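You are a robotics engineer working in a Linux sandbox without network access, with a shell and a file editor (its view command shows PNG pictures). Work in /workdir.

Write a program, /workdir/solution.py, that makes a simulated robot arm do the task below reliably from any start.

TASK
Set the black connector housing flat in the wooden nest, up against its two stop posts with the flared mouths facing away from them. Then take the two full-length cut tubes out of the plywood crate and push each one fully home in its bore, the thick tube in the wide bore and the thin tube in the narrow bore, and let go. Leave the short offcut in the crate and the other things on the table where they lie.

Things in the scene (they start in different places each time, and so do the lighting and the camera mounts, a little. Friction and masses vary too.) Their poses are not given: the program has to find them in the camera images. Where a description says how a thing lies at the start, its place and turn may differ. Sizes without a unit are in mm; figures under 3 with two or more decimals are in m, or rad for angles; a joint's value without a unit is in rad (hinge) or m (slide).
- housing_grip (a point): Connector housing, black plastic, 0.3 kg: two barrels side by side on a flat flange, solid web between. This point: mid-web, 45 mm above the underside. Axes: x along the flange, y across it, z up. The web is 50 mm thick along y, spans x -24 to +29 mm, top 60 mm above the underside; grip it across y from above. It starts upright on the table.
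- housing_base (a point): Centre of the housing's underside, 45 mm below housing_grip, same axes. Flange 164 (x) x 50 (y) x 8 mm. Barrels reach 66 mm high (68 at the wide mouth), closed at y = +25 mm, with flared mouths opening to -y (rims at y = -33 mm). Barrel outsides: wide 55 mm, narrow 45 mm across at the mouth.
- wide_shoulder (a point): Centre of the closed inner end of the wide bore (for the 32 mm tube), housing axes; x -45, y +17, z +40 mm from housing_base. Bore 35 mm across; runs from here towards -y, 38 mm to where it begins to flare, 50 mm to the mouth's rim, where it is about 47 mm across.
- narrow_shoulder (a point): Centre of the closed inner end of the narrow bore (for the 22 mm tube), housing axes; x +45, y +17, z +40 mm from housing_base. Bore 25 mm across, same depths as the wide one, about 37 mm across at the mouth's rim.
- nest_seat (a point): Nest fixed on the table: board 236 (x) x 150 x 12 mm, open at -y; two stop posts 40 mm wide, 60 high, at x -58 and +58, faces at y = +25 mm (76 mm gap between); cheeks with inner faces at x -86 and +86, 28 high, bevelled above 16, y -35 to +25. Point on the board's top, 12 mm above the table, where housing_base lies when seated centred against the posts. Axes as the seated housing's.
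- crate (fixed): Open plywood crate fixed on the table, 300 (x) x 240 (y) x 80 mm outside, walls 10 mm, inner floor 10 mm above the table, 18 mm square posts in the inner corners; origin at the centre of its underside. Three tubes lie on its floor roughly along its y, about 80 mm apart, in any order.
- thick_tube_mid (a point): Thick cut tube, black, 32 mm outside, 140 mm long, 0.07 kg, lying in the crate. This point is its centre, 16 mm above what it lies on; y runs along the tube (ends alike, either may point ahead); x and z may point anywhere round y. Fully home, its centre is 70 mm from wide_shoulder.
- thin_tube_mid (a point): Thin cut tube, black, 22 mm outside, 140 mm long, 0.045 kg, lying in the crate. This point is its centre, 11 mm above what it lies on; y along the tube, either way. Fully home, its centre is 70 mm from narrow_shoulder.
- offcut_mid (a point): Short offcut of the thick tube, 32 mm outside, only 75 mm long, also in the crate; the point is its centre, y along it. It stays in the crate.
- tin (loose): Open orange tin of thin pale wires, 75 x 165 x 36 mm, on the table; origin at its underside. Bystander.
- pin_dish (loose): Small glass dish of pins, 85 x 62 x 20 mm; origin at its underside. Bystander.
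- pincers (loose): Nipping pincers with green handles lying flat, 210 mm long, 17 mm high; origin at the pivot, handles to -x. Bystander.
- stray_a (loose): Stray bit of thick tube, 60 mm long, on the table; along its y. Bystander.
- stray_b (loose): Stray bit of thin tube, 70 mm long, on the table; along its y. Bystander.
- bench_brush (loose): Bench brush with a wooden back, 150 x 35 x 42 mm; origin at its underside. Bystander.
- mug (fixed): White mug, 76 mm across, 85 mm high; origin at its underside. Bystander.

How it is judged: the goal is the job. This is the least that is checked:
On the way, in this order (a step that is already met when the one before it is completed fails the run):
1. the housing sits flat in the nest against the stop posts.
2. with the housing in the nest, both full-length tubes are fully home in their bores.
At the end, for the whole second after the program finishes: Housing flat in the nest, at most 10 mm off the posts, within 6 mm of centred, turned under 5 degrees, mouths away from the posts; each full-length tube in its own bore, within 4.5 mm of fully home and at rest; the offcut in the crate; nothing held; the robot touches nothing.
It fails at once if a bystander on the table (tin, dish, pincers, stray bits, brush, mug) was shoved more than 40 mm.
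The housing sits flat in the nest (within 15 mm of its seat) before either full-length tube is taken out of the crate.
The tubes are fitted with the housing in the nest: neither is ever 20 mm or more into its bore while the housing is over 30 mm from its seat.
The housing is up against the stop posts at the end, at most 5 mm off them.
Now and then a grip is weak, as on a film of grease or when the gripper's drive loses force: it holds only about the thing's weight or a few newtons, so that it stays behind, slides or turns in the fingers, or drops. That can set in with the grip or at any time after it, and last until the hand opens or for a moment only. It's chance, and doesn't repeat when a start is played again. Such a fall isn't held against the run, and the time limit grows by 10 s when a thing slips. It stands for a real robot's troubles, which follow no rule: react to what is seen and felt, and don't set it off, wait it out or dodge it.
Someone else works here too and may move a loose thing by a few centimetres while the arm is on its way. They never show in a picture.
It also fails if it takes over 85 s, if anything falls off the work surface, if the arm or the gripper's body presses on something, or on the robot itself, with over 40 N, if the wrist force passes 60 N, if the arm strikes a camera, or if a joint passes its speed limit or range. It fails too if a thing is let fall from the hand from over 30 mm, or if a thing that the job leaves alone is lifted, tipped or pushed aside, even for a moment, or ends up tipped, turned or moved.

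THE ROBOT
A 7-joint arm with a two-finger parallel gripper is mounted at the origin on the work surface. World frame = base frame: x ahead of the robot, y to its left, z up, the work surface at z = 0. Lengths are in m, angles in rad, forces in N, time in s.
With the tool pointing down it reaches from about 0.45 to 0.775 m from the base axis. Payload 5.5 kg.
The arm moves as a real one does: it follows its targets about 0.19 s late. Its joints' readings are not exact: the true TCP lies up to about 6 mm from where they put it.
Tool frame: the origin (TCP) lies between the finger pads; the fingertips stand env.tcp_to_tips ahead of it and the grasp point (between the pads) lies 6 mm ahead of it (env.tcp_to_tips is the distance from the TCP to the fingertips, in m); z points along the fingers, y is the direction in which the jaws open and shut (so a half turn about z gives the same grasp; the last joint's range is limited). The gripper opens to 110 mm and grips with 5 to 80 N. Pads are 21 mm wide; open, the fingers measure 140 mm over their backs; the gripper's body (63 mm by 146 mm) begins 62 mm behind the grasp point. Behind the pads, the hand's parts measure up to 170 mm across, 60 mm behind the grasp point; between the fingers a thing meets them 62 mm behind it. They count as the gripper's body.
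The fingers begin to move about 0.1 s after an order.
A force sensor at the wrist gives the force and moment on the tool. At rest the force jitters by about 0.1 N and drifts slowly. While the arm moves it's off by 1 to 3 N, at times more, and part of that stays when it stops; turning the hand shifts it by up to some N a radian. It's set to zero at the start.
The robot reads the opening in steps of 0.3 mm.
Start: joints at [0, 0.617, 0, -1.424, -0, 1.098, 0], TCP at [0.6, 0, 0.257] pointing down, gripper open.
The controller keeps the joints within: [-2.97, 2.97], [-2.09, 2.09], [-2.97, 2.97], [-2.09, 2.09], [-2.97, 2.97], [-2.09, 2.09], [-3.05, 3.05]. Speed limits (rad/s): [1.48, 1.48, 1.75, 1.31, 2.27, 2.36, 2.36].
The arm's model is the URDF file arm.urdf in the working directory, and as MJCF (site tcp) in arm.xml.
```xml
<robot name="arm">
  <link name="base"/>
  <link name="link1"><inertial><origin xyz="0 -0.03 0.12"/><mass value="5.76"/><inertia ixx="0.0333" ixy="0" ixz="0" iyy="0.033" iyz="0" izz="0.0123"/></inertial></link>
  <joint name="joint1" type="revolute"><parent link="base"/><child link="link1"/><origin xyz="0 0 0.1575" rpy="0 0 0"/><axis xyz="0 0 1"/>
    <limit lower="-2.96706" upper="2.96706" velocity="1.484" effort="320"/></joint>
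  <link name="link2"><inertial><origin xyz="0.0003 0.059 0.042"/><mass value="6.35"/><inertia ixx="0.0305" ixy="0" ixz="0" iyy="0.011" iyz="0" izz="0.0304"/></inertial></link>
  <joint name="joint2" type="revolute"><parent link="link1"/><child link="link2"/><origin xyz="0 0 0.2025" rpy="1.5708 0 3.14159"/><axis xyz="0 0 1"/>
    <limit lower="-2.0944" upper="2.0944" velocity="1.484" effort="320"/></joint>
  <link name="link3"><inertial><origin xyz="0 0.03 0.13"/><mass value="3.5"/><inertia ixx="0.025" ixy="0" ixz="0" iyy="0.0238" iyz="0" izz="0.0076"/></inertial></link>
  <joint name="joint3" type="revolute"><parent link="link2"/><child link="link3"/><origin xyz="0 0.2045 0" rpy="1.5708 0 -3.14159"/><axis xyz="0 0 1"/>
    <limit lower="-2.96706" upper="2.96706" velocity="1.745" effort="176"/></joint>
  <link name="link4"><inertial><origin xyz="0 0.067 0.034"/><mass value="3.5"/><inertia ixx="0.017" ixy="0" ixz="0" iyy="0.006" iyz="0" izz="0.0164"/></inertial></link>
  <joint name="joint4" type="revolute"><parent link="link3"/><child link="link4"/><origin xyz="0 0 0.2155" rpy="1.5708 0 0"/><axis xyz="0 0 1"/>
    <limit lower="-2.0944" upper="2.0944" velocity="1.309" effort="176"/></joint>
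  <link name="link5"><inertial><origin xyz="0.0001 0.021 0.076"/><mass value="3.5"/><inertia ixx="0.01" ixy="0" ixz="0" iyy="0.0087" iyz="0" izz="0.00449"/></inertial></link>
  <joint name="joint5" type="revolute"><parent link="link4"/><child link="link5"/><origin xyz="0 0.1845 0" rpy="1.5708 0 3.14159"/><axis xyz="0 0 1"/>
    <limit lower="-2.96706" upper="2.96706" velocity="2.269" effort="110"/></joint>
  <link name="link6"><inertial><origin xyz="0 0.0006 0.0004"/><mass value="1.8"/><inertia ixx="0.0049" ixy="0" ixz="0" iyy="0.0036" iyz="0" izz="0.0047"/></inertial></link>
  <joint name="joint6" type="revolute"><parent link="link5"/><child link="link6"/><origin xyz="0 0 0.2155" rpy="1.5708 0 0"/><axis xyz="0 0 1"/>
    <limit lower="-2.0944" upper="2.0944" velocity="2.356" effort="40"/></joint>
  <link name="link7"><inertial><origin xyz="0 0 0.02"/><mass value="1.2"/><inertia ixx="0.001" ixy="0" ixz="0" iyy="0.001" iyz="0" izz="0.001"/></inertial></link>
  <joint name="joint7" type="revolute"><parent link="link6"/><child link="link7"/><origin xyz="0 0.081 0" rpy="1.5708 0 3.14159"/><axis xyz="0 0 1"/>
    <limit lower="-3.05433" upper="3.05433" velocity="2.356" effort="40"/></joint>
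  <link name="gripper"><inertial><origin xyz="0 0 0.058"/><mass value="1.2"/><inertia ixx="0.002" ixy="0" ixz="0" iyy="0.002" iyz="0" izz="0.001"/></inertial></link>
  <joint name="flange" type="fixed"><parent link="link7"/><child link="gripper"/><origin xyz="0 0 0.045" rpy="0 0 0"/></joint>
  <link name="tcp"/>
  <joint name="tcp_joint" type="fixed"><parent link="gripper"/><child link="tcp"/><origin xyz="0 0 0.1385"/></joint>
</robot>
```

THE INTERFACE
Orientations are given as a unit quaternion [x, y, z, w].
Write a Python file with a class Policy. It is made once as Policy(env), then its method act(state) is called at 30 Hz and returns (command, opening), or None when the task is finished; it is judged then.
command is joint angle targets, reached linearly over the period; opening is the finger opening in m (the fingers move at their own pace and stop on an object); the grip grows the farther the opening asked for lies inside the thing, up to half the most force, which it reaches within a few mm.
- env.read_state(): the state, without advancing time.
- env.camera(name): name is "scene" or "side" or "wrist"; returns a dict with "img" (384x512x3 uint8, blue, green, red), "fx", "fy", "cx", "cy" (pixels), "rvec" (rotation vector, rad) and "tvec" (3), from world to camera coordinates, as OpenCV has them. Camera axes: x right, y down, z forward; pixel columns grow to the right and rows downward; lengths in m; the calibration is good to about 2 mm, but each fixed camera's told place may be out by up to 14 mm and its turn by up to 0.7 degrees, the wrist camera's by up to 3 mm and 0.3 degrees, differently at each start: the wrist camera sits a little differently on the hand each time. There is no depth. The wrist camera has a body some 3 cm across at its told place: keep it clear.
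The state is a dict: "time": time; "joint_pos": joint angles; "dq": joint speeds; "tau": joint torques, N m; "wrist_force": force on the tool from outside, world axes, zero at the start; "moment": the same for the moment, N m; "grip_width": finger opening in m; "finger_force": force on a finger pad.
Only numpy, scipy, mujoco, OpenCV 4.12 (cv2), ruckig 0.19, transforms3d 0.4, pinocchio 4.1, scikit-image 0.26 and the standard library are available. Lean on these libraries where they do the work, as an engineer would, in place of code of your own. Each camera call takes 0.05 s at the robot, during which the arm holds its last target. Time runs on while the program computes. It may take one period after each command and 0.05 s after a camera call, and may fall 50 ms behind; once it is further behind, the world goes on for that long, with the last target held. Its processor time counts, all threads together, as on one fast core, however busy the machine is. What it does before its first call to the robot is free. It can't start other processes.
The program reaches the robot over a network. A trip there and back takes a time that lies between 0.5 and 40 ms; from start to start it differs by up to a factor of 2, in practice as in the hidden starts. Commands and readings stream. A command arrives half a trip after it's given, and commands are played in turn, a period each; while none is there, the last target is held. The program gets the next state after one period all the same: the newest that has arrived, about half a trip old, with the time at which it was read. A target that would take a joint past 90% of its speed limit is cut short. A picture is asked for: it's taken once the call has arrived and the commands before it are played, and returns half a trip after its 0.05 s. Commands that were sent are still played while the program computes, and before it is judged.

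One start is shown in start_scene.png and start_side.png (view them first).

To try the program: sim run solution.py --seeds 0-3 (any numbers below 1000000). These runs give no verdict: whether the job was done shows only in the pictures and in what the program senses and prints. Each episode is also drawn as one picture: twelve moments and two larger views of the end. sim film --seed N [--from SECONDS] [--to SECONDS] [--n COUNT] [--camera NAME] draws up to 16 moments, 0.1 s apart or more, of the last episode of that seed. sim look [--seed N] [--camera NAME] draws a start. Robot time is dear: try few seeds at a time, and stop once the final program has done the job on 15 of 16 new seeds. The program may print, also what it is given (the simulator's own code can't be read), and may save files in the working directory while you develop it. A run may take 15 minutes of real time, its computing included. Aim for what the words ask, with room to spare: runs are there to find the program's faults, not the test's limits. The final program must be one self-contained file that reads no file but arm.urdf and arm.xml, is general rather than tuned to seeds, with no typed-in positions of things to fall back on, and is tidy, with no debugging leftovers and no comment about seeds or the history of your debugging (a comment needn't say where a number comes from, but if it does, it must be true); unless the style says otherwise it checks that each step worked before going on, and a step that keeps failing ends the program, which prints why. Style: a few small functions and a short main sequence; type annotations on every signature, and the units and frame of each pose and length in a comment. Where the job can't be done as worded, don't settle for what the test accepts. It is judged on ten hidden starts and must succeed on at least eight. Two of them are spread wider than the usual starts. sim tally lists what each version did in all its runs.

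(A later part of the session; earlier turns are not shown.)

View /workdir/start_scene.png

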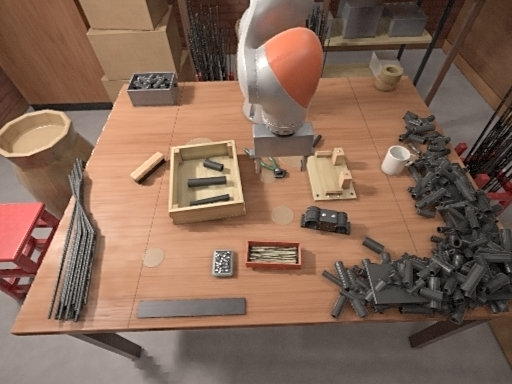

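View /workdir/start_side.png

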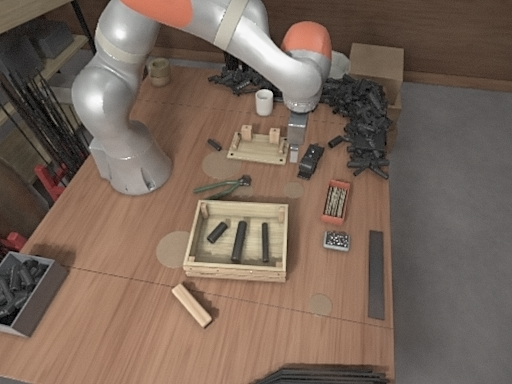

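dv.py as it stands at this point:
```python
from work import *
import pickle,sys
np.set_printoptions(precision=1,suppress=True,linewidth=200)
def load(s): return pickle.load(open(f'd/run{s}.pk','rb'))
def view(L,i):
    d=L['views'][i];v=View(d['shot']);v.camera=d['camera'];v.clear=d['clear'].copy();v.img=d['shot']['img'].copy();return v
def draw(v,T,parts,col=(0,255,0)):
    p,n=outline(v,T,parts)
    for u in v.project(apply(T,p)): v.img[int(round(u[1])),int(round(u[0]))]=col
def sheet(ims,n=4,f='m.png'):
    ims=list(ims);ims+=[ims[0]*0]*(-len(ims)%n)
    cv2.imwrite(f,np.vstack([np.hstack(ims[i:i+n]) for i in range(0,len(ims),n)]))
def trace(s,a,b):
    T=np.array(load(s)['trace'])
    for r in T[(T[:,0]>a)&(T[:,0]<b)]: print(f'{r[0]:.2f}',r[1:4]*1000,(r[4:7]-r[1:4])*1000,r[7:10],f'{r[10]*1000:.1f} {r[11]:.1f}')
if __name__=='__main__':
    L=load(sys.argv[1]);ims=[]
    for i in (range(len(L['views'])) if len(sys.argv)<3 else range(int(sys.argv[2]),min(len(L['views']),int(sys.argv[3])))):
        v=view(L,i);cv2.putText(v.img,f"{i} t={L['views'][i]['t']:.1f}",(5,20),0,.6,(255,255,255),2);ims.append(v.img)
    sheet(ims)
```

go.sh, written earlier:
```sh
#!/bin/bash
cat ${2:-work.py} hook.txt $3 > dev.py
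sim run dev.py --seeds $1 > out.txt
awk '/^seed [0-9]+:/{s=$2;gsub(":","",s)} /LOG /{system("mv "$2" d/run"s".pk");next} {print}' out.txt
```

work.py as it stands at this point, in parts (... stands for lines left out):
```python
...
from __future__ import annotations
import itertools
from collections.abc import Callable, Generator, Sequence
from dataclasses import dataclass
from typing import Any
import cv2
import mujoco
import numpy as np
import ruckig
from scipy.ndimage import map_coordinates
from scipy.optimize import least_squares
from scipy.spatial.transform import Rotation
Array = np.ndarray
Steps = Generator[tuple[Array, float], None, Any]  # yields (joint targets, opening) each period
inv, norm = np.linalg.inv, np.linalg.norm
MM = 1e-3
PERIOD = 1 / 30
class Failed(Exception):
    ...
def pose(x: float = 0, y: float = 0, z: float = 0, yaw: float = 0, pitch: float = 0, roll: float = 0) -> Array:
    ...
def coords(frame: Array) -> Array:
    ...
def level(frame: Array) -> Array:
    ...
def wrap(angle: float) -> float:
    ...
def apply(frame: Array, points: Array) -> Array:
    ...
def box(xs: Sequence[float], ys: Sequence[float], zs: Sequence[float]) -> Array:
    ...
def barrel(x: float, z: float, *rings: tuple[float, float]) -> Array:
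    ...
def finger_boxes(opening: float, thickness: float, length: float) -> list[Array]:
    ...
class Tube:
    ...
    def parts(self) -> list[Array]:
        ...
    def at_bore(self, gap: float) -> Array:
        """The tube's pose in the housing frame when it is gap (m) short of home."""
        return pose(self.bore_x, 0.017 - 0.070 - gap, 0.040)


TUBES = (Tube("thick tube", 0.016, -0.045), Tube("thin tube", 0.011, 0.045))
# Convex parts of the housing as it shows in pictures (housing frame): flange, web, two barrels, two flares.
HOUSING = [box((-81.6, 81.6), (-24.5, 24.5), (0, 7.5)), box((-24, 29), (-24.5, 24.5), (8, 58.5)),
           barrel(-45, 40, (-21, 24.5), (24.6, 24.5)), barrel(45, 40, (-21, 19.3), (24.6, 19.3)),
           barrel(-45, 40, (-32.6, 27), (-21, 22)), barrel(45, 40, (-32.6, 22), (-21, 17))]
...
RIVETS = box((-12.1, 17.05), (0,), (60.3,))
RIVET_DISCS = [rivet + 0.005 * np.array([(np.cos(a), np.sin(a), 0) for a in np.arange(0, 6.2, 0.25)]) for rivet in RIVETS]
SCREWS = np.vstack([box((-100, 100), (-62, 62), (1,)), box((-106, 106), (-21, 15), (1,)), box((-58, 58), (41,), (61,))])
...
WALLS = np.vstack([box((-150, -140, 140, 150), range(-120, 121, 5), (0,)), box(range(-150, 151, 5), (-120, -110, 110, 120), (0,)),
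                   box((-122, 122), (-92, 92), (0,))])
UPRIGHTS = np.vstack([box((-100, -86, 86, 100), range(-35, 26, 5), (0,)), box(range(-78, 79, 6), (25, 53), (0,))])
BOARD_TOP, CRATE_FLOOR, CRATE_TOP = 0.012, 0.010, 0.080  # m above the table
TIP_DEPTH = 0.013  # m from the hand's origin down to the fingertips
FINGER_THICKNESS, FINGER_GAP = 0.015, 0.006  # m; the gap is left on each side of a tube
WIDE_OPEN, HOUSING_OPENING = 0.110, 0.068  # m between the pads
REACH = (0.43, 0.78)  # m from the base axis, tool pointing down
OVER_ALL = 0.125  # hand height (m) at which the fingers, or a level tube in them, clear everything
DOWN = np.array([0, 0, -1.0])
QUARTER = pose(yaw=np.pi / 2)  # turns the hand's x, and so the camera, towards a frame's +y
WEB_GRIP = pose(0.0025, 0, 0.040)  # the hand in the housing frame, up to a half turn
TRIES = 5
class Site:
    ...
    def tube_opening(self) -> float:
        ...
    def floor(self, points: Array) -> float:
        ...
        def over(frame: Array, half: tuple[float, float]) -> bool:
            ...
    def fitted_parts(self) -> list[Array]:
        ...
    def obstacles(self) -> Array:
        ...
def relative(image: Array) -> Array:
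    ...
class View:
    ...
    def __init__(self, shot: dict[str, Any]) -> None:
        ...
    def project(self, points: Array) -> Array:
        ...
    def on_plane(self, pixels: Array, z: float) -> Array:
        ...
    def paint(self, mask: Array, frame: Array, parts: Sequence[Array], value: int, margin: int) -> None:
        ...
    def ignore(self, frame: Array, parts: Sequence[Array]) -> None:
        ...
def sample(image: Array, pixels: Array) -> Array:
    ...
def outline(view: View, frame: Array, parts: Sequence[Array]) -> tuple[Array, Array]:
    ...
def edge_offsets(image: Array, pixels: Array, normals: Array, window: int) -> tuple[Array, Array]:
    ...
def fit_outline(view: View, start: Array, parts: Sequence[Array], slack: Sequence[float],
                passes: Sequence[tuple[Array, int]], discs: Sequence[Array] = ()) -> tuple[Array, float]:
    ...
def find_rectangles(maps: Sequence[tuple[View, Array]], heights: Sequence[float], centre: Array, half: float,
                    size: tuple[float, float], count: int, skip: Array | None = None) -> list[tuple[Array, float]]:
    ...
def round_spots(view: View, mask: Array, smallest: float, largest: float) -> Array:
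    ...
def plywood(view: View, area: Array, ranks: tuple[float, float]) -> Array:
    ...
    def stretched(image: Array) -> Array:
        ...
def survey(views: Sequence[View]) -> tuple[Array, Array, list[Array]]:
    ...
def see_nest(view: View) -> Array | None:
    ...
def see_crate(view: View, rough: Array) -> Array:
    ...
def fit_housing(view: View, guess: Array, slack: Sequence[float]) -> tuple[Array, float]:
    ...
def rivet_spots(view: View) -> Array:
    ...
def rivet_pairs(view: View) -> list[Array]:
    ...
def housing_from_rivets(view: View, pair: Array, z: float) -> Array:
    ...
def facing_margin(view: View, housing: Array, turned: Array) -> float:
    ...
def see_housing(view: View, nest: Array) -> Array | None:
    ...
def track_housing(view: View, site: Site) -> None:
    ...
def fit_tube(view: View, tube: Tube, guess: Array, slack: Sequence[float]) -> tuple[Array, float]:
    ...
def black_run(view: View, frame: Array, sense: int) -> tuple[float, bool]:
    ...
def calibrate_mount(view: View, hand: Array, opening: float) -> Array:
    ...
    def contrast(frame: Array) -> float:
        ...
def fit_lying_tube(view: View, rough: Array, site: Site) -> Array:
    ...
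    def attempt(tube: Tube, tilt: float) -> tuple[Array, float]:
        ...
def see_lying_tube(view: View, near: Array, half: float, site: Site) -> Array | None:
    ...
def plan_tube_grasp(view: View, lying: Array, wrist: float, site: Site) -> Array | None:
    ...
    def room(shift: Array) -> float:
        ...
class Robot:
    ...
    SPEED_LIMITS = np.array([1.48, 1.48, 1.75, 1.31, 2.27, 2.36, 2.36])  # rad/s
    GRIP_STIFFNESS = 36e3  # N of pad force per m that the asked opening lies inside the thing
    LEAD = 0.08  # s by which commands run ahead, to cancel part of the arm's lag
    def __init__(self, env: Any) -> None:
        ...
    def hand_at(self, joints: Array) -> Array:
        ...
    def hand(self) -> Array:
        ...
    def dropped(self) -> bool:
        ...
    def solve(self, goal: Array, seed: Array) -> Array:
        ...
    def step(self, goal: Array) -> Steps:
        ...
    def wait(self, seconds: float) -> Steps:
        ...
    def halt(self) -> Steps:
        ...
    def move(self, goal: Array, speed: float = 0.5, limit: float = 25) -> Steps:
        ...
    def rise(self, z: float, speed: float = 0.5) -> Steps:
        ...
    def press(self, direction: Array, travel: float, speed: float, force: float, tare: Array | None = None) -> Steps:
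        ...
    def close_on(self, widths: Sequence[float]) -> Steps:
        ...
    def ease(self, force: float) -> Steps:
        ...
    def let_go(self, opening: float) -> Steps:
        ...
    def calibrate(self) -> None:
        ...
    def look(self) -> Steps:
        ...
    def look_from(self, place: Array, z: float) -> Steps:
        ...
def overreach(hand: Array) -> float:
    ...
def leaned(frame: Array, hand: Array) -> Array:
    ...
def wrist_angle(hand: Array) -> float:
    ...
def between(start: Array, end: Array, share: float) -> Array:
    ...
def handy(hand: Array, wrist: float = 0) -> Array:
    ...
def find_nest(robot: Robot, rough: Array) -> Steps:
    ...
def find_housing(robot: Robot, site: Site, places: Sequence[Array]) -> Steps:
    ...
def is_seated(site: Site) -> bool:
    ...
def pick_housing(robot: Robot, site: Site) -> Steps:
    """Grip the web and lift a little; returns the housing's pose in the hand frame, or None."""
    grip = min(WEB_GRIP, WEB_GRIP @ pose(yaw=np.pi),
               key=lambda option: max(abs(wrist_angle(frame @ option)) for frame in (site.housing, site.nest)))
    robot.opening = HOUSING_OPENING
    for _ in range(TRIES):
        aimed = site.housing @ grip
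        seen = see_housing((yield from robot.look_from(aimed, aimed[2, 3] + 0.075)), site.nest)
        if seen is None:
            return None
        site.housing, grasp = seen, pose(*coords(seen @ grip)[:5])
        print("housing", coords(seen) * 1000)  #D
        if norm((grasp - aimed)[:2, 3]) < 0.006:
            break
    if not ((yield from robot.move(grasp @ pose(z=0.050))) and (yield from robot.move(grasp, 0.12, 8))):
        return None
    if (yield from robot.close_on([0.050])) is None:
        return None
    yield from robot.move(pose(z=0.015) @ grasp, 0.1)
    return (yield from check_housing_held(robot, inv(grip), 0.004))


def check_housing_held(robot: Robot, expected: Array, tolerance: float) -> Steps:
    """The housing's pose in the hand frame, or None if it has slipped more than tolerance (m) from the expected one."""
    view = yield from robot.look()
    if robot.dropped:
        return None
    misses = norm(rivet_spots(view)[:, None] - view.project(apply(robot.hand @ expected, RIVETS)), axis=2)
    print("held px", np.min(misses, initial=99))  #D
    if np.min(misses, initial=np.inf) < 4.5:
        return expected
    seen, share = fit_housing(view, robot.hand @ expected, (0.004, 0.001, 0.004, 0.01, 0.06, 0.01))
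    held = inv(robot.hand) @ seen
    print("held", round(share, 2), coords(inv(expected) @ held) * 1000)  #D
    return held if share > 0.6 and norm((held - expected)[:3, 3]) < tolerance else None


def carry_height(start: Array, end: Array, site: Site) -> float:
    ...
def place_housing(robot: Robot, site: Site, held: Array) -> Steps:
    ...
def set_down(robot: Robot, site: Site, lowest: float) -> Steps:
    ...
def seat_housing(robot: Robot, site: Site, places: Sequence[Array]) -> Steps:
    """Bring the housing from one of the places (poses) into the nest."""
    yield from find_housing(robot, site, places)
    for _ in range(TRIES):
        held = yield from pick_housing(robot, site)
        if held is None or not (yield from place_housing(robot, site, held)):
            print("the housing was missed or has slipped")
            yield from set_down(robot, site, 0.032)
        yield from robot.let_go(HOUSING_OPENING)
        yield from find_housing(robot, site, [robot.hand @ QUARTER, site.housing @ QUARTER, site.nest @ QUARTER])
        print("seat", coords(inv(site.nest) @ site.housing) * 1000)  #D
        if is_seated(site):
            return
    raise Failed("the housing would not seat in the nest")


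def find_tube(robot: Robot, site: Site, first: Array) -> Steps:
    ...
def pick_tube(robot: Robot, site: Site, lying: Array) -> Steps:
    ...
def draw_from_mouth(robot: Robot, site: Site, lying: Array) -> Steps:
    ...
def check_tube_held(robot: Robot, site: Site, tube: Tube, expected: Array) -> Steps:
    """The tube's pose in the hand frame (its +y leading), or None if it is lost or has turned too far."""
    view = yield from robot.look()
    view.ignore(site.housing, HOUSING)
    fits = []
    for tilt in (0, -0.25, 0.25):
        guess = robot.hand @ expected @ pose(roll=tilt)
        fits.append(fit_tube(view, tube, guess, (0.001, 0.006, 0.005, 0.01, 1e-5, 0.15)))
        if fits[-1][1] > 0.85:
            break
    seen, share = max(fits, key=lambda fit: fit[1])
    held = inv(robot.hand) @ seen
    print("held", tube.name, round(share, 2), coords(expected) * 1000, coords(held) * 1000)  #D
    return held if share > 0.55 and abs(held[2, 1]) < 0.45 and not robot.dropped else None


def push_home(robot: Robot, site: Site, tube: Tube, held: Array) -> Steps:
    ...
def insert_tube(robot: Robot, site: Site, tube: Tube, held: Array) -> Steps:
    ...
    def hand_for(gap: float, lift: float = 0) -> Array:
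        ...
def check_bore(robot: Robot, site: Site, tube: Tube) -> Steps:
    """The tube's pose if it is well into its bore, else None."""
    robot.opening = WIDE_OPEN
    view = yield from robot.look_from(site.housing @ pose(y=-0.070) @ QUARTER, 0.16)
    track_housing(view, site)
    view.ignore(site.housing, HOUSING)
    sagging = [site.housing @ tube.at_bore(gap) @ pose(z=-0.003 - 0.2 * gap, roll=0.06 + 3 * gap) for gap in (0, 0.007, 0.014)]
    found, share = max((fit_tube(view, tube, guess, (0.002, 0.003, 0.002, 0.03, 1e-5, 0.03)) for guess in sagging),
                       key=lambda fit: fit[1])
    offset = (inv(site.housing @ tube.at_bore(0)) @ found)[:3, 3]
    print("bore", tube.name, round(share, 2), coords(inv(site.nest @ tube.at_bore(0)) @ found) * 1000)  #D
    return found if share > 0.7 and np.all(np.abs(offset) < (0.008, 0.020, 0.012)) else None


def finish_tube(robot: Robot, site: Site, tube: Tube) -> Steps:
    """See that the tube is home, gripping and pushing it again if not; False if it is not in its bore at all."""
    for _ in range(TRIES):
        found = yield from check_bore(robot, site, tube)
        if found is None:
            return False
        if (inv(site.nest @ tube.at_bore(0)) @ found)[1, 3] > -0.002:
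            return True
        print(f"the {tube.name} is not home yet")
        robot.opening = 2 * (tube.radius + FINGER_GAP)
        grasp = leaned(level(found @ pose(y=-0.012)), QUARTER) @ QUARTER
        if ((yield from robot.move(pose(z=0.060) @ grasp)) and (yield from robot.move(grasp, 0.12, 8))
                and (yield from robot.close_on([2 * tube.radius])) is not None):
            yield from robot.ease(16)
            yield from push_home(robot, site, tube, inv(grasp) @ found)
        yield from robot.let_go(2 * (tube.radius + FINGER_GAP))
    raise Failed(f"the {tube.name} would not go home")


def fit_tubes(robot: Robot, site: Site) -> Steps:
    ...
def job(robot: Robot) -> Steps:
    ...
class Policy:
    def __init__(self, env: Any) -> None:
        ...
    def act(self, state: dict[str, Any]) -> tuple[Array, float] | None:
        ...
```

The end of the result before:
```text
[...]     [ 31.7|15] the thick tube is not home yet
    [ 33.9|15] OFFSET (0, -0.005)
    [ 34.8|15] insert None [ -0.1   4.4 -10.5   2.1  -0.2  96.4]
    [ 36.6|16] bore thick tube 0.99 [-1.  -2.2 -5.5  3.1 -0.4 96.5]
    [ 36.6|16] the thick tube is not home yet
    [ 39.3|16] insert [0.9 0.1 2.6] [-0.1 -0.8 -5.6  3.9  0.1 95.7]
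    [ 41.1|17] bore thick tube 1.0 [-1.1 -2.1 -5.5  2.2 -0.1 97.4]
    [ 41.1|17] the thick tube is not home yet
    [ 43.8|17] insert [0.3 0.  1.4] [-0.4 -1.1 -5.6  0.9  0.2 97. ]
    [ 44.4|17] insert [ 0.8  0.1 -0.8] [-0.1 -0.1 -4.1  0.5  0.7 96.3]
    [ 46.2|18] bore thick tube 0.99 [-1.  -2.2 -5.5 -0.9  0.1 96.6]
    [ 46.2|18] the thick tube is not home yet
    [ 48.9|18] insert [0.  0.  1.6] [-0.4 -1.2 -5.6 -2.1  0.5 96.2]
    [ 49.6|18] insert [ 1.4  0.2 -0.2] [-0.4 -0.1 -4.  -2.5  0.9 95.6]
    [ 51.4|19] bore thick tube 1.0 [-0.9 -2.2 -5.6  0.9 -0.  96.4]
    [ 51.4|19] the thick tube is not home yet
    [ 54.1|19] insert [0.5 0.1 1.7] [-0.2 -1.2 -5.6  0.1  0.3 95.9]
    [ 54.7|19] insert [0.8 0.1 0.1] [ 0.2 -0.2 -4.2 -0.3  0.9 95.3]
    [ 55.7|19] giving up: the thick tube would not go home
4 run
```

```bash
cd /workdir; python - <<'E'
s=open('work.py').read()
def rep(a,b):
    global s
    assert s.count(a)==1,(s.count(a),a);s=s.replace(a,b)
def btw(a,b,new):
    global s
    i=s.index(a);j=s.index(b,i);s=s[:i]+new+s[j:]
btw("    sagging = [","    offset = (inv(site.housing @ tube.at_bore(0))",'''    found, share = max((fit_tube(view, tube, site.housing @ tube.sagging(gap), (0.002, 0.004, 0.0002, 0.03, 1e-5, 0.002))
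                        for gap in (0, 0.005, 0.010, 0.015)), key=lambda fit: fit[1])
''')
rep("        return pose(self.bore_x, 0.017 - 0.070 - gap, 0.040)\n",'''        return pose(self.bore_x, 0.017 - 0.070 - gap, 0.040)

    def sagging(self, gap: float) -> Array:
        """The same once let go: it tilts through the bore's 3 mm of play and rests on the start of the flare."""
        tilt = 0.003 / (0.038 - gap)
        return self.at_bore(gap) @ pose(z=-0.0015 - (0.032 + gap) * tilt, roll=tilt)
''')
rep('''    for _ in range(TRIES):
        found = yield from check_bore''','''    for tolerance in (0.002, 0.0025, 0.003, 0.003):
        found = yield from check_bore''')
rep("@ found)[1, 3] > -0.002:","@ found)[1, 3] > -tolerance:")
btw("    fits = []\n    for tilt in (0, -0.25","    held = inv(robot.hand) @ seen\n    print(\"held\", tube.name",'''    seen, share = fit_tube(view, tube, robot.hand @ expected, (0.001, 0.005, 0.003, 0.01, 1e-5, 0.015))
    if share < 0.88:
        fits = [fit_tube(view, tube, robot.hand @ expected @ pose(roll=tilt), (0.001, 0.008, 0.005, 0.01, 1e-5, 0.15))
                for tilt in (0, -0.25, 0.25)]
        seen, share = max([(seen, share), *fits], key=lambda fit: fit[1])
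''')
open('work.py','w').write(s)
E
python - <<'E'
import sys;sys.path.insert(0,'/workdir')
from dv import *
for s,ids in ((26,(15,16,23,24)),(27,(15,23)),(28,(15,22,23,24)),(29,(15,19)),(25,(17,18,24,25))):
    L=load(s)
    for i in ids:
        v=view(L,i);n=L['site'][1];o=[]
        v.clear[:]=1;hand=v.camera@inv(L['mount']);v.ignore(hand,finger_boxes(.11,15,75));site=Site(*L['site'],[]);import work;work.print=lambda*a:0;track_housing(v,site);v.ignore(site.housing,HOUSING)
        for t in TUBES:
            f,sh=max((fit_tube(v,t,site.housing@t.sagging(g),(0.002, 0.004, 0.0002, 0.03, 1e-5, 0.002)) for g in (0,.005,.01,.015)),key=lambda f:f[1]);o+=[round(sh,2),coords(inv(n@t.at_bore(0))@f)*1000]
        print(s,i,*o)
E
sed -i 's/^_PLAN=.*/_PLAN={0:[(1,2.9,6,.004)],1:[(2,2.3,6,.004)],2:[(1,2.0,6,.004),(4,3.6,6,.004)],3:[(2,5.6,9,.004)],4:[(3,6.2,9,.004)],5:[(2,5.0,6,.004),(1,1.5,2,.0002)],6:[(3,1.8,6,.004)],7:[(1,3.8,6,.004),(3,3.0,2,.0002)]}/' inj.txt
rm -f d/lock*; ./go.sh 30-37 work.py inj.txt | grep -vE "cand|hfit|drawn|survey|carry|printed|crate |nest \[|touch|posts|room|tracked" | cut -c1-150
```

```text
26 15 0.99 [ -0.2  -2.3  -5.2  -2.1   0.1 107.2] 0.03 [ -0.3 -16.3  -7.8 -11.2   1.3 130.4]
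26 16 1.0 [-2.4 -0.6 -4.1 -5.1  0.3 78.9] 0.11 [ -2.8 -10.8  -6.   -3.7   0.3 107.1]
26 23 1.0 [-2.3 -0.5 -4.1 -4.4  0.4 78.9] 1.0 [-1.9 -0.6 -4.1 -2.9  0.2 78.9]
26 24 1.0 [-2.3 -0.6 -4.1 -4.6  0.4 78.9] 1.0 [-1.9 -0.7 -4.1 -2.9  0.3 78.9]
27 15 0.99 [-0.4 -0.6 -4.4  0.8 -0.1 90.9] 0.36 [  1.3 -15.8  -7.7 -26.5   3.4 130.4]
27 23 0.99 [-0.3 -0.6 -4.4  1.1 -0.2 90.9] 1.0 [-0.6 -1.2 -4.5 -9.3  0.8 91. ]
28 15 0.99 [-1.3 -0.6 -4.4  0.4  0.  91. ] 0.22 [ -1.  -15.7  -7.6 -13.9   1.9 130.4]
28 22 1.0 [-1.  -2.5 -4.4  3.3 -0.2 91. ] 1.0 [-1.  -3.8 -4.1 -6.6  0.6 79. ]
28 23 0.99 [-0.9 -2.6 -4.4  2.9 -0.2 91. ] 1.0 [-1.  -3.8 -4.1 -6.5  0.5 79. ]
28 24 1.0 [-1.  -1.1 -4.4  5.  -0.2 91. ] 1.0 [-0.7 -0.2 -4.  -6.3  0.8 79. ]
29 15 1.0 [-0.6 -0.3 -4.   4.  -0.3 79. ] 0.0 [-1.2 -0.3 -4.  -1.8  0.2 79. ]
29 19 1.0 [-0.6 -1.1 -4.5  0.7 -0.  90.9] 0.0 [-1.1 -0.7 -4.  -0.8  0.1 78.9]
25 17 0.09 [  0.1 -15.8  -7.7  -6.1   0.5 130.4] 1.0 [  0.  -12.4  -6.2 -15.7   1.5 107.1]
25 18 0.12 [  0.5 -15.3  -7.6  -1.    0.2 130.4] 1.0 [ 1.  -1.3 -4.1 -7.5  0.7 79. ]
25 24 1.0 [ 1.2 -1.6 -4.5  1.4 -0.  90.9] 1.0 [ 0.9 -1.  -4.1 -8.9  0.8 79. ]
25 25 1.0 [ 1.3 -0.8 -4.   1.9 -0.1 79. ] 1.0 [ 0.9 -1.  -4.1 -7.9  0.7 79. ]
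seed 30: ran (54.12 s, 0.25 s of it while the program computed)
  peaks (forces smoothed over 0.04 s; joint_speed as a share of its limit): {'wrist_N': 22.58, 'joint_speed': 0.7}
    [  0.0|2] PLAN [(1, 2.9, 6, 0.004)]
    [  6.3|6] housing [  494.4    61.3     3.8 -1810.4     0.      0. ]
    [  8.6|7] held px 1.998167380619348
    [ 10.9|7] INJECT (1, 2.9, 6, 0.004) [525.2 253.6 105.8]
    [ 11.3|8] the housing was missed or has slipped
    [ 14.2|9] seat [-0.7 -7.1  0.   3.5  0.   0. ]
    [ 15.8|10] housing [522.4 262.2  15.8 -22.    0.    0. ]
    [ 18.1|11] held px 3.0018700798586178
    [ 19.6|12] held px 2.945165956707139
    [ 25.5|13] seat [-0.6 -0.4  0.  -2.5  0.   0. ]
    [ 27.3|14]   lying 0.98 0.46 [ 427.7 -275.2   29.7 3078.2   -0.    -0. ]
    [ 28.4|15]   lying 1.0 0.3 [ 427.9 -275.8   29.7 3082.5    0.    -0. ]
    [ 31.0|16] held thick tube 0.97 [   -0.      0.     -0.1 -1570.8     0.      0. ] [   -0.1    -0.3     0.6 -1570.7     0.      0.7]
    [ 34.5|18] held thick tube 0.97 [   -0.1    -0.3     0.6 -1570.7     0.      0.7] [   -0.2     0.     -0.7 -1571.6     0.     -1.3]
    [ 37.2|18] insert [ 1.6 -0.  -2.2] [-0.1  0.5 -0.1 -0.1  0.4 -0.4]
    [ 39.0|19] bore thick tube 1.0 [-0.1 -0.7 -4.   5.6 -0.6 79. ]
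    [ 40.7|20]   lying 1.0 [  506.5  -291.4    24.8 -3031.5     0.      0. ]
    [ 41.8|21]   lying 1.0 [  506.8  -291.4    24.7 -3030.7     0.      0.1]
    [ 44.3|22] held thin tube 0.97 [    0.      0.     -5.  -1570.8     0.      0. ] [    0.3    -0.1    -2.8 -1572.2    -0.      1.9]
    [ 47.8|24] held thin tube 0.99 [    0.3    -0.1    -2.8 -1572.2    -0.      1.9] [    0.2    -0.     -4.1 -1572.9     0.      0.9]
    [ 50.6|24] insert [-1.   0.   1.4] [-0.1  2.4 -0.  -0.1  0.3 -0.5]
    [ 52.4|25] bore thick tube 1.0 [ 0.  -0.7 -4.   5.5 -0.5 79. ]
    [ 52.8|26] bore thin tube 1.0 [-0.4 -1.  -4.1 -9.6  0.6 79. ]
    [ 52.8|26] done: the housing is seated and both tubes are home
seed 31: ran (60.86 s, 0.24 s of it while the program computed)
  peaks (forces smoothed over 0.04 s; joint_speed as a share of its limit): {'wrist_N': 22.65, 'joint_speed': 0.7}; upsets: ['housing was moved 18 mm 
    [  0.0|2] PLAN [(2, 2.3, 6, 0.004)]
    [  7.2|6] housing [ 564.7  149.4    4.1 2307.9    0.     0. ]
    [  9.5|7] held px 1.9608872449249202
    [ 12.5|8] held px 0.9407654532917931
    [ 18.4|9] seat [ 0.6 -0.2  0.  -3.4  0.   0. ]
    [ 20.2|10]   lying 0.95 0.52 [ 612.5 -218.9   30.1 3052.     0.     0.1]
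    [ 21.3|11]   lying 1.0 0.39 [ 611.5 -217.3   30.1 3057.7   -0.    -0.1]
    [ 23.8|12] held thick tube 1.0 [    0.      0.      0.  -1570.8     0.      0. ] [    0.4     0.1     1.8 -1572.7    -0.      1.4]
    [ 25.3|12] INJECT (2, 2.3, 6, 0.004) [413.4 221.7 124.4]
    [ 25.6|12] a tube was missed or has slipped
    [ 29.1|14]   lying 0.48 1.0 [  533.2  -210.3    25.1 -3065.6    -0.      0. ]
    [ 30.1|15]   lying 0.64 1.0 [  532.6  -209.8    25.1 -3062.8     0.     -0.1]
    [ 32.6|16] held thin tube 1.0 [   -0.      0.     -5.  -1570.8     0.      0. ] [    0.4     0.     -1.7 -1571.2     0.      3. ]
    [ 36.1|18] held thin tube 1.0 [    0.4     0.     -1.7 -1571.2     0.      3. ] [    0.3     0.     -5.1 -1573.3     0.     -0.1]
    [ 38.9|18] insert [ 0.1  0.  -0.3] [-0.   0.7 -0.   0.   0.1 -0.1]
    [ 40.6|19] bore thin tube 1.0 [ 1.6 -0.3 -4.  -0.8  0.  79. ]
    [ 47.5|25]   lying 0.99 [ 662.8  172.9   20.1 2913.1    0.     0.1]
    [ 48.6|26]   lying 1.0 [ 661.1  173.6   20.1 2919.9    0.     0.1]
    [ 51.2|27] held thick tube 0.99 [    0.      0.     -0.  -1570.8     0.      0. ] [    0.3     0.      1.  -1572.5    -0.      0.9]
    [ 54.6|29] held thick tube 0.95 [    0.3     0.      1.  -1572.5    -0.      0.9] [    0.3    -0.1     0.1 -1570.9    -0.      0.6]
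    [ 57.3|29] insert [1.9 0.3 0.4] [-0.   0.6 -0.  -0.   0.1 -0.1]
    [ 59.1|30] bore thick tube 0.99 [ 1.3  0.2 -4.  10.1 -0.5 79. ]
    [ 59.5|31] bore thin tube 0.99 [ 1.7 -1.1 -4.5  1.2 -0.1 91. ]
    [ 59.5|31] done: the housing is seated and both tubes are home
seed 32: ran (64.27 s, 0.32 s of it while the program computed)
  peaks (forces smoothed over 0.04 s; joint_speed as a share of its limit): {'wrist_N': 27.23, 'joint_speed': 0.7}
    [  0.0|2] PLAN [(1, 2.0, 6, 0.004), (4, 3.6, 6, 0.004)]
    [  7.6|6] housing [ 607.3  -43.1    3.9 1926.4    0.     0. ]
    [  9.8|7] held px 1.7487782010801074
    [ 11.3|7] INJECT (1, 2.0, 6, 0.004) [578.9  66.  105.9]
    [ 11.6|7] the housing was missed or has slipped
    [ 14.4|8] seat [  57.9 -148.8   -6.7  993.1  -74.4   23.8]
    [ 16.0|9] housing [ 571.2   76.1    9.4 1075.4  -77.8   27.3]
    [ 18.2|10] held px 2.522762156573441
    [ 20.6|11] held px 3.2013109799006565
    [ 26.6|12] seat [ 0.1 -0.2 -0.  -0.4  0.   0. ]
    [ 28.5|13]   lying 0.47 0.75 0.23 0.25 0.38 0.16 0.89 0.53 0.46 0.67 [  512.   -345.6    53.1 -3121.5    45.3  -324.3]
    [ 29.6|14]   lying 0.54 0.98 [ 521.9 -344.9   24.9 3084.8    0.     0.2]
    [ 30.3|15]   lying 0.54 0.99 [ 521.7 -345.1   25.  3084.1   -0.     0.1]
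    [ 32.9|16] held thin tube 1.0 [    0.      0.     -4.9 -1570.8     0.      0. ] [    0.3    -0.1    -2.5 -1573.7    -0.      1.3]
    [ 36.4|18] held thin tube 1.0 [    0.3    -0.1    -2.5 -1573.7    -0.      1.3] [    0.3     0.1    -4.7 -1574.2     0.     -1. ]
    [ 39.2|18] insert [-0.  -0.  -0.6] [-0.1  1.  -0.1 -0.3  0.4 -0.7]
    [ 41.0|19] bore thin tube 1.0 [ 0.8 -0.8 -4.1 -7.9  0.7 79. ]
    [ 42.8|20]   lying 0.99 [ 441.2 -359.    29.9 3107.5   -0.     0.1]
    [ 43.8|21]   lying 1.0 [ 441.5 -358.5   29.9 3109.5    0.     0. ]
    [ 46.3|22] held thick tube 0.99 [    0.      0.     -0.  -1570.8     0.      0. ] [    0.4    -0.2     1.2 -1571.9     0.     -0.2]
    [ 49.0|23] INJECT (4, 3.6, 6, 0.004) [466.9  96.2  91.1]
    [ 49.3|23] a tube was missed or has slipped
    [ 51.6|24]   lying 0.97 [  466.5    96.6    19.9 -3045.1    -0.      0. ]
    [ 52.6|25]   lying 0.89 0.88 0.93 -0.07 0.53 [  466.2    96.6    26.  -3044.1     1.8  -108.6]
    [ 55.5|26] held thick tube 0.99 [    0.2     0.      2.  -1570.8     0.      0. ] [    0.2    -0.3     4.1 -1570.      0.      2.3]
    [ 58.0|28] held thick tube 0.96 [    0.2    -0.3     4.1 -1570.      0.      2.3] [    0.2    -0.      2.1 -1570.8     0.     -0.7]
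    [ 60.8|28] insert [ 1.6  0.1 -1.3] [-0.1  0.9 -0.1 -0.4  0.4 -0.7]
    [ 62.6|29] bore thick tube 1.0 [ 0.6 -0.5 -4.   6.4 -0.5 79. ]
    [ 62.9|30] bore thin tube 1.0 [ 0.8 -0.6 -4.1 -7.9  0.7 79. ]
    [ 62.9|30] done: the housing is seated and both tubes are home
seed 33: stopped at 27.18 s: the force at the wrist passed 60 N (27.18 s, 0.19 s of it while the program computed)
  peaks (forces smoothed over 0.04 s; joint_speed as a share of its limit): {'wrist_N': 60.14, 'joint_speed': 0.7}; upsets: ['housing was moved 18 mm 
    [  0.0|2] PLAN [(2, 5.6, 9, 0.004)]
    [  5.1|6] housing [ 669.3   81.1    4.7 -465.4    0.     0. ]
    [  7.4|7] held px 2.8944891516146485
    [ 10.2|8] held px 3.293219392152779
    [ 16.0|9] seat [-0.4 -0.4 -0.   0.5  0.   0. ]
    [ 17.7|10]   lying 1.0 0.48 [ 623.3 -157.4   30.7 3061.5   -0.    -0. ]
    [ 18.8|11]   lying 1.0 0.44 [ 623.4 -155.9   30.7 3065.5    0.    -0. ]
    [ 21.3|12] held thick tube 1.0 [   -0.      0.     -0.  -1570.8     0.      0. ] [    0.1    -0.1     1.1 -1572.4     0.     -0.7]
    [ 24.6|14] held thick tube 1.0 [    0.1    -0.1     1.1 -1572.4     0.     -0.7] [    0.1    -0.1    -0.2 -1570.3     0.     -1. ]
    [ 26.1|14] INJECT (2, 5.6, 9, 0.004) [538.8 231.3  57. ]
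    [ 26.2|14] insert None [ -0. -28.  -0.   0.  -0.   0.]
    [ 26.2|14] a tube was missed or has slipped
seed 34: ran (61.95 s, 0.29 s of it while the program computed)
  peaks (forces smoothed over 0.04 s; joint_speed as a share of its limit): {'wrist_N': 21.98, 'joint_speed': 0.7}
    [  0.0|2] PLAN [(3, 6.2, 9, 0.004)]
    [  8.3|7] housing [  493.4    -8.      4.4 -1658.7     0.      0. ]
    [ 10.6|8] held px 0.5083070484385754
    [ 13.6|9] held px 0.9648979734343974
    [ 19.5|10] seat [-0.3 -0.1  0.  -1.   0.   0. ]
    [ 21.4|11]   lying 0.98 0.47 [  451.   -327.9    30.3 -3029.     -0.     -0. ]
    [ 22.4|12]   lying 1.0 0.51 [  450.5  -327.4    30.3 -3024.9    -0.     -0.1]
    [ 24.9|13] held thick tube 0.97 [   -0.      0.     -0.1 -1570.8     0.      0. ] [    0.3    -0.1     1.2 -1569.2     0.      0.6]
    [ 28.4|15] held thick tube 0.97 [    0.3    -0.1     1.2 -1569.2     0.      0.6] [    0.1     0.     -1.1 -1569.     -0.      0. ]
    [ 31.1|15] insert [-0.3  0.  -1.5] [-0.   0.7 -0.   0.   0.1 -0.1]
    [ 32.9|16] bore thick tube 1.0 [ 0.1  0.1 -4.   0.5  0.  79. ]
    [ 34.7|17]   lying 1.0 [  370.2  -335.4    25.3 -3075.     -0.      0. ]
    [ 35.8|18]   lying 0.99 [  369.   -335.5    25.3 -3072.3     0.     -0.1]
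    [ 38.3|19] held thin tube 1.0 [   -0.      0.     -5.1 -1570.8     0.      0. ] [    0.3    -0.1    -3.1 -1568.2    -0.      3. ]
    [ 42.0|21] held thin tube 1.0 [    0.3    -0.1    -3.1 -1568.2    -0.      3. ] [    0.2     0.     -5.  -1570.8     0.      0.6]
    [ 43.7|21] INJECT (3, 6.2, 9, 0.004) [636.5 146.9  61.4]
    [ 43.8|21] insert None [ -0. -21.  -0.   0.  -0.   0.]
    [ 43.8|21] a tube was missed or has slipped
    [ 46.1|22] bore thick tube 1.0 [ 0.2  0.2 -4.   1.1 -0.  79. ]
    [ 46.4|23] bore thin tube 0.53 [ -0.7  -1.1  -4.1 -16.3   1.3  78.9]
    [ 47.4|24]   lying 1.0 [ 637.9  145.7   15.4 3064.7    0.    -0. ]
    [ 48.5|25]   lying 0.89 0.94 0.94 0.59 0.57 [ 636.8  144.2   35.4 3067.2    5.4 -325.6]
    [ 53.0|26] held thin tube 1.0 [   -0.2     0.     -0.6 -1570.8     0.      0. ] [   -0.2     0.1     2.4 -1567.8    -0.      3.5]
    [ 55.6|28] held thin tube 0.99 [   -0.2     0.1     2.4 -1567.8    -0.      3.5] [    0.2     0.1     1.1 -1568.      0.      2. ]
    [ 58.4|28] insert [ 0.1 -0.  -0.9] [-0.1  0.9 -0.1 -0.3  0.6 -1.2]
    [ 60.2|29] bore thick tube 1.0 [ 0.3  0.2 -4.   0.5 -0.2 79. ]
    [ 60.6|30] bore thin tube 1.0 [ -0.   -0.6  -4.1 -11.9   0.8  79. ]
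    [ 60.6|30] done: the housing is seated and both tubes are home
seed 35: ran (67.19 s, 0.18 s of it while the program computed)
  peaks (forces smoothed over 0.04 s; joint_speed as a share of its limit): {'wrist_N': 22.93, 'joint_speed': 0.7}; upsets: ['housing was moved 22 mm 
    [  0.0|2] PLAN [(2, 5.0, 6, 0.004), (1, 1.5, 2, 0.0002)]
    [  7.0|6] housing [ 598.9   74.9    3.8 2427.     0.     0. ]
    [  9.3|7] held px 1.6442859081430796
    [ 10.2|7] INJECT (1, 1.5, 2, 0.0002) [590.1  96.  105.8]
    [ 10.5|7] the housing was missed or has slipped
    [ 15.2|8] seat [ 105.5 -203.2  -12.  2152.1    0.     0. ]
    [ 16.8|9] housing [ 590.2   96.     3.8 2202.7    0.     0. ]
    [ 19.0|10] held px 1.5424888914583748
    [ 22.1|11] held px 0.9726206552814192
    [ 23.5|11] INJECT (2, 5.0, 6, 0.004) [478.7 291.   57.5]
    [ 26.6|12] seat [-0.1 -3.4  0.  -4.4  0.   0. ]
    [ 28.2|13] housing [476.1 290.6  15.8  44.9   0.    0. ]
    [ 30.5|14] held px 2.1249740017857293
    [ 32.0|15] held px 2.147542672654556
    [ 38.1|16] seat [-0.4 -0.2  0.  -1.9  0.   0. ]
    [ 40.1|17]   lying 0.97 0.45 [  488.8  -329.2    29.8 -3129.5    -0.     -0. ]
    [ 41.1|18]   lying 1.0 0.46 [  489.1  -328.7    29.7 -3129.1    -0.     -0. ]
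    [ 43.6|19] held thick tube 0.96 [   -0.      0.     -0.1 -1570.8     0.      0. ] [    0.4    -0.1     1.8 -1570.1     0.     -0.1]
    [ 47.3|21] held thick tube 0.96 [    0.4    -0.1     1.8 -1570.1     0.     -0.1] [    0.3    -0.     -0.3 -1570.6    -0.     -2.3]
    [ 50.1|21] insert [ 1.5  0.1 -0.4] [-0.   0.4 -0.   0.   0.1 -0.1]
    [ 51.8|22] bore thick tube 1.0 [ 0.1 -0.3 -4.   4.6 -0.5 78.9]
    [ 53.7|23]   lying 1.0 [  568.9  -304.9    24.8 -3031.9     0.      0. ]
    [ 54.8|24]   lying 0.99 [  569.2  -303.8    24.8 -3032.8     0.      0.1]
    [ 57.3|25] held thin tube 0.99 [    0.      0.     -5.  -1570.8     0.      0. ] [    0.5    -0.1    -2.2 -1572.4    -0.      2.2]
    [ 60.9|27] held thin tube 0.97 [    0.5    -0.1    -2.2 -1572.4    -0.      2.2] [    0.4     0.1    -4.2 -1572.8     0.      0. ]
    [ 63.7|27] insert [ 0.3  0.  -0.8] [-0.1  0.9 -0.1 -0.3  0.6 -0.8]
    [ 65.5|28] bore thick tube 1.0 [ 0.  -0.2 -4.   5.3 -0.4 78.9]
    [ 65.8|29] bore thin tube 1.0 [-0.  -0.8 -4.1 -7.   0.4 78.9]
    [ 65.8|29] done: the housing is seated and both tubes are home
seed 36: ran (52.04 s, 0.31 s of it while the program computed)
  peaks (forces smoothed over 0.04 s; joint_speed as a share of its limit): {'wrist_N': 22.23, 'joint_speed': 0.7}
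    [  0.0|2] PLAN [(3, 1.8, 6, 0.004)]
    [  5.1|6] housing [522.5  52.6   5.  313.9   0.    0. ]
    [  7.3|7] held px 1.5925412662639196
    [ 10.4|8] held px 1.8231903713696829
    [ 16.2|9] seat [-0.9 -0.4 -0.  -1.9  0.   0. ]
    [ 18.2|10]   lying 0.45 0.97 [  518.8  -340.8    26.  -3119.9     0.     -0. ]
    [ 19.2|11]   lying 0.33 0.98 [  518.7  -340.8    26.  -3119.5    -0.     -0.1]
    [ 21.8|12] held thin tube 1.0 [   -0.      0.     -5.  -1570.8     0.      0. ] [    0.     -0.1    -1.7 -1569.5     0.      3.8]
    [ 25.6|14] held thin tube 1.0 [    0.     -0.1    -1.7 -1569.5     0.      3.8] [   -0.1     0.     -4.2 -1572.3     0.      0.4]
    [ 28.4|14] insert [-0.9 -0.1  3.2] [ 0.   1.  -0.  -0.3  0.3 -1.2]
    [ 30.3|15] bore thin tube 1.0 [ -0.7  -0.6  -4.  -14.4   1.   78.9]
    [ 32.3|16]   lying 0.9 0.65 0.86 0.79 0.59 [ 456.4 -309.1   31.  3114.     0.    -0. ]
    [ 33.5|17]   lying 1.0 [ 456.1 -309.7   31.1 3117.3   -0.     0. ]
    [ 35.9|18] held thick tube 0.99 [   -0.      0.      0.  -1570.8     0.      0. ] [   -0.2    -0.1     1.3 -1570.4     0.      0.6]
    [ 36.9|18] INJECT (3, 1.8, 6, 0.004) [591.  -57.9 125.3]
    [ 37.2|18] a tube was missed or has slipped
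    [ 39.0|19]   lying 0.98 [  642.7   -32.5    21.  -3120.5    -0.      0. ]
    [ 40.1|20]   lying 0.87 0.75 -0.12 0.84 0.61 [  642.5   -32.     21.  -3121.8    -0.      0. ]
    [ 42.7|21] held thick tube 0.97 [    0.      0.     -0.  -1570.8     0.      0. ] [   -0.1    -0.      2.5 -1568.3     0.      2.7]
    [ 45.7|23] held thick tube 0.96 [   -0.1    -0.      2.5 -1568.3     0.      2.7] [   -0.2     0.2     1.2 -1569.6     0.      2.2]
    [ 48.5|23] insert [-0.6 -0.1 -0.8] [-0.   0.6 -0.  -0.   0.1 -0.2]
    [ 50.3|24] bore thick tube 1.0 [-0.4 -0.2 -4.   6.4 -0.6 79. ]
    [ 50.7|25] bore thin tube 1.0 [ -0.7  -0.2  -4.  -13.3   0.9  78.9]
    [ 50.7|25] done: the housing is seated and both tubes are home
seed 37: ran (44.58 s, 0.18 s of it while the program computed)
  peaks (forces smoothed over 0.04 s; joint_speed as a share of its limit): {'wrist_N': 23.0, 'joint_speed': 0.7}
    [  0.0|2] PLAN [(1, 3.8, 6, 0.004), (3, 3.0, 2, 0.0002)]
    [  7.2|6] housing [ 506.2  103.7    3.9 2063.3    0.     0. ]
    [  9.5|7] held px 0.7772507434918806
    [ 12.4|8] held px 0.6469991790540695
    [ 12.7|8] INJECT (1, 3.8, 6, 0.004) [486.4 296.6  93.3]
    [ 13.0|8] the housing was missed or has slipped
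    [ 15.9|9] seat [ 0.8 -0.2 -0.  -3.4  0.   0. ]
    [ 17.7|10]   lying 0.99 0.52 [ 535.5 -257.7   29.9 3101.9   -0.    -0. ]
    [ 18.7|11]   lying 1.0 0.53 [ 535.2 -257.7   29.9 3105.3   -0.    -0. ]
    [ 21.3|12] held thick tube 0.96 [   -0.      0.     -0.  -1570.8     0.      0. ] [   -0.     -0.1     1.8 -1569.8     0.      1.2]
    [ 24.8|14] held thick tube 0.96 [   -0.     -0.1     1.8 -1569.8     0.      1.2] [   -0.1    -0.1    -0.3 -1568.3    -0.     -0.2]
    [ 27.6|14] insert [ 1.8  0.1 -1.9] [-0.2  0.7 -0.1 -0.5  0.8 -1.1]
    [ 29.4|15] bore thick tube 1.0 [ 1.3 -0.1 -4.  -1.2 -0.1 79. ]
    [ 31.1|16]   lying 1.0 [  455.4  -253.6    24.9 -3056.8    -0.      0. ]
    [ 32.3|17]   lying 1.0 [  454.6  -254.5    24.9 -3051.9     0.     -0. ]
    [ 34.7|18] held thin tube 1.0 [   -0.      0.     -5.  -1570.8     0.      0. ] [    0.2    -0.1    -2.6 -1569.1    -0.      3.6]
    [ 36.9|19] INJECT (3, 3.0, 2, 0.0002) [536.3 209.9 124.7]
    [ 38.2|20] held thin tube 0.99 [    0.2    -0.1    -2.6 -1569.1    -0.      3.6] [    0.1    -0.     -4.9 -1573.      0.      1.7]
    [ 41.0|20] insert [0.4 0.  0.8] [-0.1  0.8 -0.1 -0.4  0.6 -1. ]
    [ 42.9|21] bore thick tube 1.0 [ 1.4 -0.1 -4.  -1.4  0.  79. ]
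    [ 43.2|22] bore thin tube 1.0 [  0.8  -0.6  -4.  -18.2   1.4  79. ]
    [ 43.2|22] done: the housing is seated and both tubes are home
8 run
```

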